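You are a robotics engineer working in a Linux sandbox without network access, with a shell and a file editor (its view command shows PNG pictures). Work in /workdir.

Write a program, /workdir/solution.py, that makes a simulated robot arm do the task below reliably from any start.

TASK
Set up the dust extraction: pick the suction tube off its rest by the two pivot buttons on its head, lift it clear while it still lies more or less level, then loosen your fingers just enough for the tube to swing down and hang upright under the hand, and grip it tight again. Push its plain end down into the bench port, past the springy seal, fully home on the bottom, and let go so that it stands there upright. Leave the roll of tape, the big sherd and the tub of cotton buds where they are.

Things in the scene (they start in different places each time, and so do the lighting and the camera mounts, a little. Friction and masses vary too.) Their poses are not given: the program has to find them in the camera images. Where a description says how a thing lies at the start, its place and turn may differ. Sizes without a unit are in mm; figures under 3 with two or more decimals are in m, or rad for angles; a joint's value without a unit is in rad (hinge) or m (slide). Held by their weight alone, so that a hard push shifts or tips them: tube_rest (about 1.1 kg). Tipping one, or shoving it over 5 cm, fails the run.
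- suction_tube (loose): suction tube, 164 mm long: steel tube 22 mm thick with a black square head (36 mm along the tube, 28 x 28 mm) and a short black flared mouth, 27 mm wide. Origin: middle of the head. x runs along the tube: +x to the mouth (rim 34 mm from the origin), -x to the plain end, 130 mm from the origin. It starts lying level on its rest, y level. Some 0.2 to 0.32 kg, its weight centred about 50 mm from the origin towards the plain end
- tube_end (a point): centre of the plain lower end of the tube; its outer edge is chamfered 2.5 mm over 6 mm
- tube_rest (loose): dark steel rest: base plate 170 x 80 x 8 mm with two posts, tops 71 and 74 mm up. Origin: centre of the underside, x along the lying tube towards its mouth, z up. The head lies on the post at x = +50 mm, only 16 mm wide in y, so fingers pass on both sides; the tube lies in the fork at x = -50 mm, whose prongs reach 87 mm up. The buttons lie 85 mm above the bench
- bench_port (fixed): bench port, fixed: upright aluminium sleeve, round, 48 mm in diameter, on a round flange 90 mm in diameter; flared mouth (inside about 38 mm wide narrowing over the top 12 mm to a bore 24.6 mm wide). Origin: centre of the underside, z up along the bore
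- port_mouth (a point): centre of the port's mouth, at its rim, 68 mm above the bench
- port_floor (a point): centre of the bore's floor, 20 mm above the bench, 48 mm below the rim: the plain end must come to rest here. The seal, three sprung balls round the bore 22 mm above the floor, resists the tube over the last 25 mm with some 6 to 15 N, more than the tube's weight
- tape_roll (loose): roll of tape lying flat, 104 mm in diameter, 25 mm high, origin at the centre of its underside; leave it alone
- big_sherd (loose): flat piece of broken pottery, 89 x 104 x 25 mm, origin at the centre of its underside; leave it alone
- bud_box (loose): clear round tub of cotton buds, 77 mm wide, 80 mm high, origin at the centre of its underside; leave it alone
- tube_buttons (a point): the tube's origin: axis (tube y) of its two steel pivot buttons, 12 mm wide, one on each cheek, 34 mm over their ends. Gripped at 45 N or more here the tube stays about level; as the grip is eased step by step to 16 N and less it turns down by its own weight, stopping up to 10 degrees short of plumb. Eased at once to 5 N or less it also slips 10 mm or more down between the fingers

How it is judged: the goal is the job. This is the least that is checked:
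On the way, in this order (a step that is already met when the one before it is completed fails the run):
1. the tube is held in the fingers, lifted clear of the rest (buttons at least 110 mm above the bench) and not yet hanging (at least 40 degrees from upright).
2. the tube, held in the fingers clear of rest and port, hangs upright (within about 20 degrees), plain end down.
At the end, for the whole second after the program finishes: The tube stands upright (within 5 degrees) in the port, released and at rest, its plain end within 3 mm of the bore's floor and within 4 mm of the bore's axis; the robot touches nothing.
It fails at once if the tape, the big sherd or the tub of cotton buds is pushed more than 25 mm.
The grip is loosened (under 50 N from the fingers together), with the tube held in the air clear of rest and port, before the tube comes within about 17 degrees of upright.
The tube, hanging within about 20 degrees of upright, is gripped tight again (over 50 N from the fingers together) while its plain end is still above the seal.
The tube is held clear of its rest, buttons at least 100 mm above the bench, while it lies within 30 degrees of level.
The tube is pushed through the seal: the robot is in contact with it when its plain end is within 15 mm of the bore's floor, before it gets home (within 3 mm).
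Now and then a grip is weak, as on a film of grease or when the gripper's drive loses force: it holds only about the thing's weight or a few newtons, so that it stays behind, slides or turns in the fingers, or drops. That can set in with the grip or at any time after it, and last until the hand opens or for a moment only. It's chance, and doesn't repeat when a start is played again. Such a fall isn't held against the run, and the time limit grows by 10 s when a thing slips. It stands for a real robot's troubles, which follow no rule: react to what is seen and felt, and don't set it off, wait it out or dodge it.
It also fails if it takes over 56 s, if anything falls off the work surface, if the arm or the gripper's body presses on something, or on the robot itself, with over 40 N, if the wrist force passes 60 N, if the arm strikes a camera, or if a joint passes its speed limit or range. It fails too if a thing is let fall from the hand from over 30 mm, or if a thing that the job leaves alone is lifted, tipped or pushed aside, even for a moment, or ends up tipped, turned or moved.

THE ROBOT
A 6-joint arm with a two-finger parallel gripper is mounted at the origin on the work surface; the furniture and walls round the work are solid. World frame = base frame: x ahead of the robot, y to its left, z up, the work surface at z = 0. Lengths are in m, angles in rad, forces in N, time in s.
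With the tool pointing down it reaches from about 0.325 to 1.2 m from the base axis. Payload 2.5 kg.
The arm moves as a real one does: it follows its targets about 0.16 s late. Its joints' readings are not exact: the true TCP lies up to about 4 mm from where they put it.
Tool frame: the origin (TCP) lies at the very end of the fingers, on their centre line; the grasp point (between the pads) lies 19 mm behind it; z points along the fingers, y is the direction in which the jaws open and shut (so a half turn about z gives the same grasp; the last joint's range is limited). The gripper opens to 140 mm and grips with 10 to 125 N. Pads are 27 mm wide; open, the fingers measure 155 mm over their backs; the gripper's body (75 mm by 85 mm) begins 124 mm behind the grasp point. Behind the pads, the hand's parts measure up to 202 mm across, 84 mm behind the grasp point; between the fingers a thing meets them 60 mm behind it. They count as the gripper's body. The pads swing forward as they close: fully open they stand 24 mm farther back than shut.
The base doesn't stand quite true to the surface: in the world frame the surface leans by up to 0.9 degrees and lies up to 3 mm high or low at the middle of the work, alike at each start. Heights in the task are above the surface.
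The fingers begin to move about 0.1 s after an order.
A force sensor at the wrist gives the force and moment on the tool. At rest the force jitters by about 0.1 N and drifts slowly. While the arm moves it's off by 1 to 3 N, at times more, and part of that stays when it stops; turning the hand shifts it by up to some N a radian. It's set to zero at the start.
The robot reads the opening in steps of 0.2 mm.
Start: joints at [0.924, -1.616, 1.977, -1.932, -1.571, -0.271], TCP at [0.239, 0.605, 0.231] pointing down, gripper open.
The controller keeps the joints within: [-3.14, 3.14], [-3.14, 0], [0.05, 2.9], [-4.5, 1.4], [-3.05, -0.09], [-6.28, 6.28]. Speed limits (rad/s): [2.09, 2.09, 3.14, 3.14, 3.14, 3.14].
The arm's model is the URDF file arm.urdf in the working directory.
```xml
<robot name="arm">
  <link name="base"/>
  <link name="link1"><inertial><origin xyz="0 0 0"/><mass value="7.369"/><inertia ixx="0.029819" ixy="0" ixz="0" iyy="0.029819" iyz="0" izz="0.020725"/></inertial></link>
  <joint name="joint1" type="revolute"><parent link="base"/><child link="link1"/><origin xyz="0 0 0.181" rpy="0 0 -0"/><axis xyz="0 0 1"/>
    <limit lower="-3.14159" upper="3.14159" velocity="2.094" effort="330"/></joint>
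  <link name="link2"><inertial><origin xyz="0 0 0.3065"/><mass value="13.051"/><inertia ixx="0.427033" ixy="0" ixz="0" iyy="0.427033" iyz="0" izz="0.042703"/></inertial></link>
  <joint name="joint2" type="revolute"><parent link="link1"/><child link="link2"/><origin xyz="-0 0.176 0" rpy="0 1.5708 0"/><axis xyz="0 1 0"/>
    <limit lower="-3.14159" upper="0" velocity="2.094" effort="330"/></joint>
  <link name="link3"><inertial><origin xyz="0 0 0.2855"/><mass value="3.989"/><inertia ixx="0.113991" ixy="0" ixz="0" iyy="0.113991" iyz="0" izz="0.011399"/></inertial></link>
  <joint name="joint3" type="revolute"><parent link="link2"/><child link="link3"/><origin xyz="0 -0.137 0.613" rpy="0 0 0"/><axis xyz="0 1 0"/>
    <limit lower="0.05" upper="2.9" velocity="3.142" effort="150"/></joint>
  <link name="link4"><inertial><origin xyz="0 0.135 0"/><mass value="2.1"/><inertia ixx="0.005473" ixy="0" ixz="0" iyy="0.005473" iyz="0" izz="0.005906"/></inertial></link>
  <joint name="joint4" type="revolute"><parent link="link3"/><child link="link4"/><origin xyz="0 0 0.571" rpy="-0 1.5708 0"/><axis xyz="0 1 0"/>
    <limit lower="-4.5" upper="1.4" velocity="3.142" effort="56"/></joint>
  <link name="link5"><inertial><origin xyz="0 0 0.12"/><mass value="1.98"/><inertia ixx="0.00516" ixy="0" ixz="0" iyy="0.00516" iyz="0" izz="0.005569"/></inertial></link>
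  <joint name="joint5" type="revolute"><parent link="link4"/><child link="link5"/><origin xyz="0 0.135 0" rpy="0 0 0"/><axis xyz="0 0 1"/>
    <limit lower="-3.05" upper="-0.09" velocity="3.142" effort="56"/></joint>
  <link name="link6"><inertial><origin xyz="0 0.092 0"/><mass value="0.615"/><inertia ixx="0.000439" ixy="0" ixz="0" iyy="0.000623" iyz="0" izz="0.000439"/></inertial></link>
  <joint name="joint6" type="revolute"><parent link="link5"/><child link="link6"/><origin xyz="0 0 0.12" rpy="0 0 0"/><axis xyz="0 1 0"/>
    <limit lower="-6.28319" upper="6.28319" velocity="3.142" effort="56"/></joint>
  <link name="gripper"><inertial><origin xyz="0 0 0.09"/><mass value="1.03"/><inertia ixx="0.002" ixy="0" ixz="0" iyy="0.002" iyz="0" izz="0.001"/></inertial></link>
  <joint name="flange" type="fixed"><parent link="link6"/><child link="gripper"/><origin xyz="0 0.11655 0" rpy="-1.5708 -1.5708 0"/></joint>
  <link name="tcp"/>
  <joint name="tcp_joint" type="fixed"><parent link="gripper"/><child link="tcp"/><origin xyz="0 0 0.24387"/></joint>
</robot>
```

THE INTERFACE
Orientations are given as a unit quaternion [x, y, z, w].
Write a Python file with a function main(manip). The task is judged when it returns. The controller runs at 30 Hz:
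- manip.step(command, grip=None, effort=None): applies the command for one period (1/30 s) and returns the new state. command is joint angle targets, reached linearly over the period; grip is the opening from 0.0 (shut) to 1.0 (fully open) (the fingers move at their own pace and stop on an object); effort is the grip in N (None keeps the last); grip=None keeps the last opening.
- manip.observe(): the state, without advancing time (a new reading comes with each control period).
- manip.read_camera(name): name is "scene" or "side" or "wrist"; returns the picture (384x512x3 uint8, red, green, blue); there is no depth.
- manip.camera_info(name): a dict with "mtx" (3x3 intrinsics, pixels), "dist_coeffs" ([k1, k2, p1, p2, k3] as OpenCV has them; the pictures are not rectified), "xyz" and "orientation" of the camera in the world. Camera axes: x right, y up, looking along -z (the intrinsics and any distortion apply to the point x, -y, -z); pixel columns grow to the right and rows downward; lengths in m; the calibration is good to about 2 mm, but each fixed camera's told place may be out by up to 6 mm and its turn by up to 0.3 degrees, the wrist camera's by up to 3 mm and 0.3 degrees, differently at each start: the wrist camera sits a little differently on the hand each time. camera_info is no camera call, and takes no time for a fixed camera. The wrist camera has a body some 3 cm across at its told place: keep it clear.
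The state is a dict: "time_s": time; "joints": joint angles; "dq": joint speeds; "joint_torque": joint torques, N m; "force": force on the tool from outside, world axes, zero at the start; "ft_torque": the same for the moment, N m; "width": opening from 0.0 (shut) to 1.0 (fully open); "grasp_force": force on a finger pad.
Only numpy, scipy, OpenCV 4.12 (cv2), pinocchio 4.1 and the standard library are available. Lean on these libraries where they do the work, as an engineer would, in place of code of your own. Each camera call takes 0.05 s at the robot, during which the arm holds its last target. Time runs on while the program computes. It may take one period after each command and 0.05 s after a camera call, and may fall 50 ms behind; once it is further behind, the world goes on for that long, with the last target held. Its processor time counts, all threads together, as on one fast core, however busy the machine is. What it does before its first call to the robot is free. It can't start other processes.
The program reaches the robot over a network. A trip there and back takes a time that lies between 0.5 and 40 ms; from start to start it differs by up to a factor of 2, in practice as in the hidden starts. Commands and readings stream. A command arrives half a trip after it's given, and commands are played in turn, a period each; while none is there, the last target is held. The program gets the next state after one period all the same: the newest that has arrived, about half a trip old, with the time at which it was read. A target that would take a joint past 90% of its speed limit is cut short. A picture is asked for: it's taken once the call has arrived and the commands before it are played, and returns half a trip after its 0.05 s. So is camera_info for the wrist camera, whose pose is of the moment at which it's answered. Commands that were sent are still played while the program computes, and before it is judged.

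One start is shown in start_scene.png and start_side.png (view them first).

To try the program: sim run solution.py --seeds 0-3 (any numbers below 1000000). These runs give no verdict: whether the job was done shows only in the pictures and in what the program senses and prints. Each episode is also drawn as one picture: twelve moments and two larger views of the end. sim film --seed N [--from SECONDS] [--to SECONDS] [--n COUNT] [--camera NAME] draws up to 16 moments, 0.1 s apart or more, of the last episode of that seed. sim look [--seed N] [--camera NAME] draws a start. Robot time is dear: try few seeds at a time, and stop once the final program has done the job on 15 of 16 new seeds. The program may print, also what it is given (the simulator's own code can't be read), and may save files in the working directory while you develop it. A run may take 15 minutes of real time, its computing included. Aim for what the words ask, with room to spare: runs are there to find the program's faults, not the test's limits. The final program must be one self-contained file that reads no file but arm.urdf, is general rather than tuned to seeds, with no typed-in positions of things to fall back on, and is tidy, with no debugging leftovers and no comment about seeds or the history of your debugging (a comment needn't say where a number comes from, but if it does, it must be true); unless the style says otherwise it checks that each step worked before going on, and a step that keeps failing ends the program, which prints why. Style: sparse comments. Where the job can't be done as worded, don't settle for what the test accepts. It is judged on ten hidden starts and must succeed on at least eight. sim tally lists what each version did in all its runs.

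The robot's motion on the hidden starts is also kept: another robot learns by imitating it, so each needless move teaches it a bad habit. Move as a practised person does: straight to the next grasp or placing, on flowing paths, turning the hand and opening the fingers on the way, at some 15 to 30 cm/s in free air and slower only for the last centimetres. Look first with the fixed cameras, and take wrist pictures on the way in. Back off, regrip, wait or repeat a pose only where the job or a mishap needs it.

View /workdir/start_scene.png

View /workdir/start_side.png

```bash
cd /workdir; ls -la; sim --help; sim run --help; sim look --help; sim film --help; nproc; python -V
```

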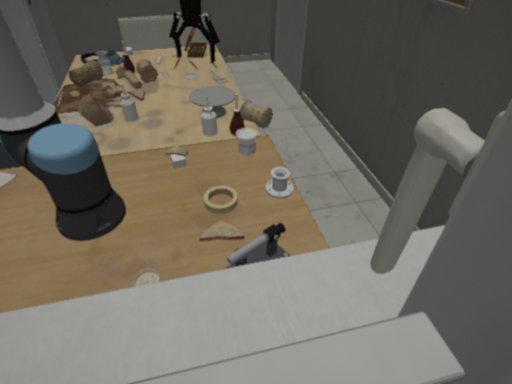

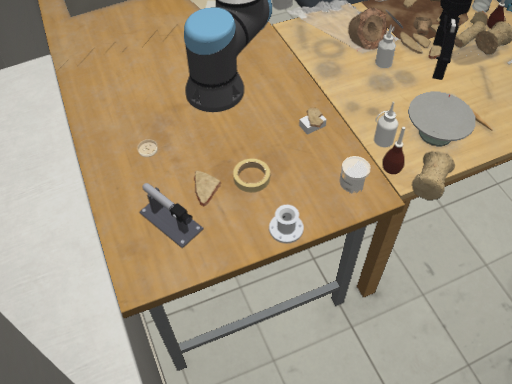

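```text
total 472
drwxr-xr-x  3 agent agent   4096 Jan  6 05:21 .
drwxr-xr-x 23 root  root    4096 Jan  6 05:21 ..
-rw-r--r--  1 agent agent   2862 Jan  1  1970 arm.urdf
drwxr-xr-x  2 agent agent   4096 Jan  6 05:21 pics
-rw-r--r--  1 agent agent 204866 Jan  1  1970 start_scene.png
-rw-r--r--  1 agent agent 254180 Jan  1  1970 start_side.png
usage: sim [-h] {run,look,film,tally} ...

positional arguments:
  {run,look,film,tally}

options:
  -h, --help            show this help message and exit
usage: sim run [-h] [--seeds SEEDS] [--film] program

positional arguments:
  program

options:
  -h, --help     show this help message and exit
  --seeds SEEDS
  --film
usage: sim look [-h] [--seed SEED] [--camera CAMERA]

options:
  -h, --help       show this help message and exit
  --seed SEED
  --camera CAMERA
usage: sim film [-h] [--seed SEED] [--from START] [--to STOP] [--n N]
                [--camera CAMERA]

options:
  -h, --help       show this help message and exit
  --seed SEED
  --from START
  --to STOP
  --n N
  --camera CAMERA
4
Python 3.13.15
```

```bash
cd /workdir; for s in 0 1 2 3; do sim look --seed $s; done; sim look --seed 0 --camera wrist; ls pics; sim tally
```

```text
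picture: /workdir/pics/look_1.png
picture: /workdir/pics/look_2.png
picture: /workdir/pics/look_3.png
picture: /workdir/pics/look_4.png
picture: /workdir/pics/look_5.png
look_1.png
look_2.png
look_3.png
look_4.png
look_5.png
no runs yet
```

View /workdir/pics/look_1.png

View /workdir/pics/look_2.png

View /workdir/pics/look_5.png

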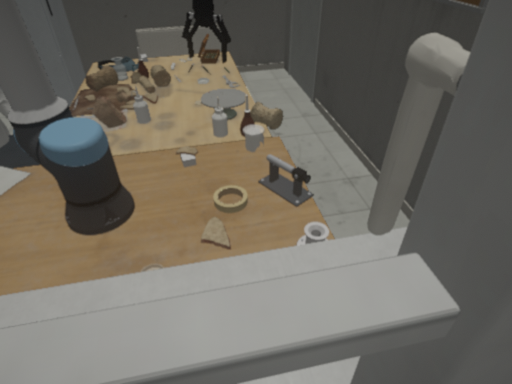

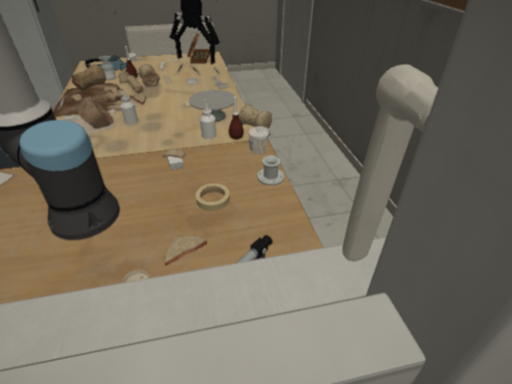

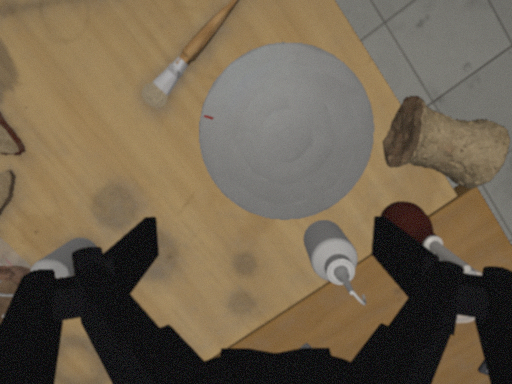

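```bash
cd /workdir; mkdir -p data; cat > grab.py <<'E'
import numpy as np, pickle, os, time
def main(manip):
    d={'state':manip.observe()}
    for c in ('scene','side','wrist'):
        d[c]=(manip.read_camera(c),manip.camera_info(c))
    n=len([f for f in os.listdir('data') if f.startswith('g')])
    pickle.dump(d,open('data/g%d_%d.pkl'%(n,os.getpid()),'wb'))
    if n<2:
        print(d['state'])
        for c in ('scene','side','wrist'): print(c,d[c][1])
E
sim run grab.py --seeds 0-11; ls data pics; cat arm.urdf | head -5
```

```text
seed 0: ran (1.47 s)
  peaks (forces smoothed over 0.04 s; joint_speed as a share of its limit): {'wrist_N': 0.04, 'joint_speed': 0.0}
  printed:
    {'time_s': 0.0, 'joints': array([ 0.92399888, -1.61630043,  1.97740234, -1.93189958, -1.57079973,
           -0.27100315]), 'dq': array([ 0.00095406, -0.00053274, -0.0020061 , -0.0011331 , -0.00164749,
           -0.00030969]), 'joint_torque': array([ 3.44049367e-01, -4.05724376e+01, -4.45772330e+01, -4.28497495e+00,
            9.36021038e-03,  1.36665731e-02]), 'force': array([0., 0., 0.]), 'ft_torque': array([-3.79422316e-05, -5.33859320e-04,  3.22937055e-04]), 'grasp_force': 0.0, 'width': 0.9998357142857143}
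    scene {'mtx': array([[338.52219236,   0.        , 250.64036103],
           [  0.        , 338.52219236, 182.21505588],
           [  0.        ,   0.        ,   1.        ]]), 'dist_coeffs': array([-0.00716752,  0.        ,  0.        ,  0.        ,  0.        ]), 'xyz': array([ 0.49551244, -0.71369842,  0.67364593]), 'orientation': array([0.44385364, 0.02135052, 0.02251525, 0.89556193])}
    side {'mtx': array([[517.07837709,   0.        , 256.07811116],
           [  0.        , 517.07837709, 192.31369898],
           [  0.        ,   0.        ,   1.        ]]), 'dist_coeffs': array([-0.15072071,  0.        ,  0.        ,  0.        ,  0.        ]), 'xyz': array([ 1.23018304, -0.02093346,  1.12377983]), 'orientation': array([0.23559494, 0.21503799, 0.62754753, 0.71023784])}
    wrist {'mtx': array([[323.03255473,   0.        , 258.42433069],
           [  0.        , 323.03255473, 191.5202642 ],
           [  0.        ,   0.        ,   1.        ]]), 'dist_coeffs': array([-0.02315462,  0.        ,  0.        ,  0.        ,  0.        ]), 'xyz': array([0.26221549, 0.67374299, 0.45466805]), 'orientation': array([-0.10637454,  0.02043996, -0.18626353,  0.9765104 ])}
seed 1: ran (1.47 s)
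  peaks (forces smoothed over 0.04 s; joint_speed as a share of its limit): {'wrist_N': 0.04, 'joint_speed': 0.0}
seed 2: ran (1.48 s)
  peaks (forces smoothed over 0.04 s; joint_speed as a share of its limit): {'wrist_N': 0.04, 'joint_speed': 0.0}
  printed:
    {'time_s': 0.0, 'joints': array([ 0.92400239, -1.61629901,  1.97740121, -1.93189972, -1.57080094,
           -0.27099799]), 'dq': array([-0.00058293, -0.00079048,  0.00107709,  0.00033002,  0.00106362,
           -0.0016943 ]), 'joint_torque': array([ 3.44172275e-01, -4.06474600e+01, -4.45785700e+01, -4.28565700e+00,
            1.24646632e-02, -2.46636709e-02]), 'force': array([0., 0., 0.]), 'ft_torque': array([-9.49887233e-05,  8.98942430e-04,  6.77886600e-04]), 'grasp_force': 0.0, 'width': 0.9998357142857143}
    scene {'mtx': array([[338.52219236,   0.        , 250.64036103],
           [  0.        , 338.52219236, 182.21505588],
           [  0.        ,   0.        ,   1.        ]]), 'dist_coeffs': array([-0.00716752,  0.        ,  0.        ,  0.        ,  0.        ]), 'xyz': array([ 0.49079508, -0.71398448,  0.68220991]), 'orientation': array([0.43769258, 0.00884136, 0.03268927, 0.89848675])}
    side {'mtx': array([[517.07837709,   0.        , 256.07811116],
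           [  0.        , 517.07837709, 192.31369898],
           [  0.        ,   0.        ,   1.        ]]), 'dist_coeffs': array([-0.15072071,  0.        ,  0.        ,  0.        ,  0.        ]), 'xyz': array([ 1.25273227, -0.02096473,  1.14220764]), 'orientation': array([0.23693931, 0.2088591 , 0.61742224, 0.72043557])}
    wrist {'mtx': array([[323.03255473,   0.        , 258.42433069],
           [  0.        , 323.03255473, 191.5202642 ],
           [  0.        ,   0.        ,   1.        ]]), 'dist_coeffs': array([-0.02315462,  0.        ,  0.        ,  0.        ,  0.        ]), 'xyz': array([0.26220797, 0.67374553, 0.45466646]), 'orientation': array([-0.10637456,  0.02043996, -0.18626358,  0.97651039])}
seed 3: ran (1.47 s)
  peaks (forces smoothed over 0.04 s; joint_speed as a share of its limit): {'wrist_N': 0.04, 'joint_speed': 0.0}
seed 4: ran (1.48 s)
  peaks (forces smoothed over 0.04 s; joint_speed as a share of its limit): {'wrist_N': 0.04, 'joint_speed': 0.0}
seed 5: ran (1.47 s)
  peaks (forces smoothed over 0.04 s; joint_speed as a share of its limit): {'wrist_N': 0.04, 'joint_speed': 0.0}
seed 6: ran (1.47 s)
  peaks (forces smoothed over 0.04 s; joint_speed as a share of its limit): {'wrist_N': 0.04, 'joint_speed': 0.0}
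seed 7: ran (1.47 s)
  peaks (forces smoothed over 0.04 s; joint_speed as a share of its limit): {'wrist_N': 0.04, 'joint_speed': 0.0}
seed 8: ran (1.48 s)
  peaks (forces smoothed over 0.04 s; joint_speed as a share of its limit): {'wrist_N': 0.04, 'joint_speed': 0.0}
seed 9: ran (1.47 s)
  peaks (forces smoothed over 0.04 s; joint_speed as a share of its limit): {'wrist_N': 0.04, 'joint_speed': 0.0}
seed 10: ran (1.47 s)
  peaks (forces smoothed over 0.04 s; joint_speed as a share of its limit): {'wrist_N': 0.04, 'joint_speed': 0.0}
seed 11: ran (1.47 s)
  peaks (forces smoothed over 0.04 s; joint_speed as a share of its limit): {'wrist_N': 0.04, 'joint_speed': 0.0}
12 run
data:
g0_974.pkl
g10_1042.pkl
g11_1045.pkl
g1_973.pkl
g2_977.pkl
g3_972.pkl
g4_1007.pkl
g5_1004.pkl
g6_1010.pkl
g7_1013.pkl
g8_1039.pkl
g9_1036.pkl

pics:
look_1.png
look_2.png
look_3.png
look_4.png
look_5.png
<robot name="arm">
  <link name="base"/>
  <link name="link1"><inertial><origin xyz="0 0 0"/><mass value="7.369"/><inertia ixx="0.029819" ixy="0" ixz="0" iyy="0.029819" iyz="0" izz="0.020725"/></inertial></link>
  <joint name="joint1" type="revolute"><parent link="base"/><child link="link1"/><origin xyz="0 0 0.181" rpy="0 0 -0"/><axis xyz="0 0 1"/>
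    <limit lower="-3.14159" upper="3.14159" velocity="2.094" effort="330"/></joint>
```

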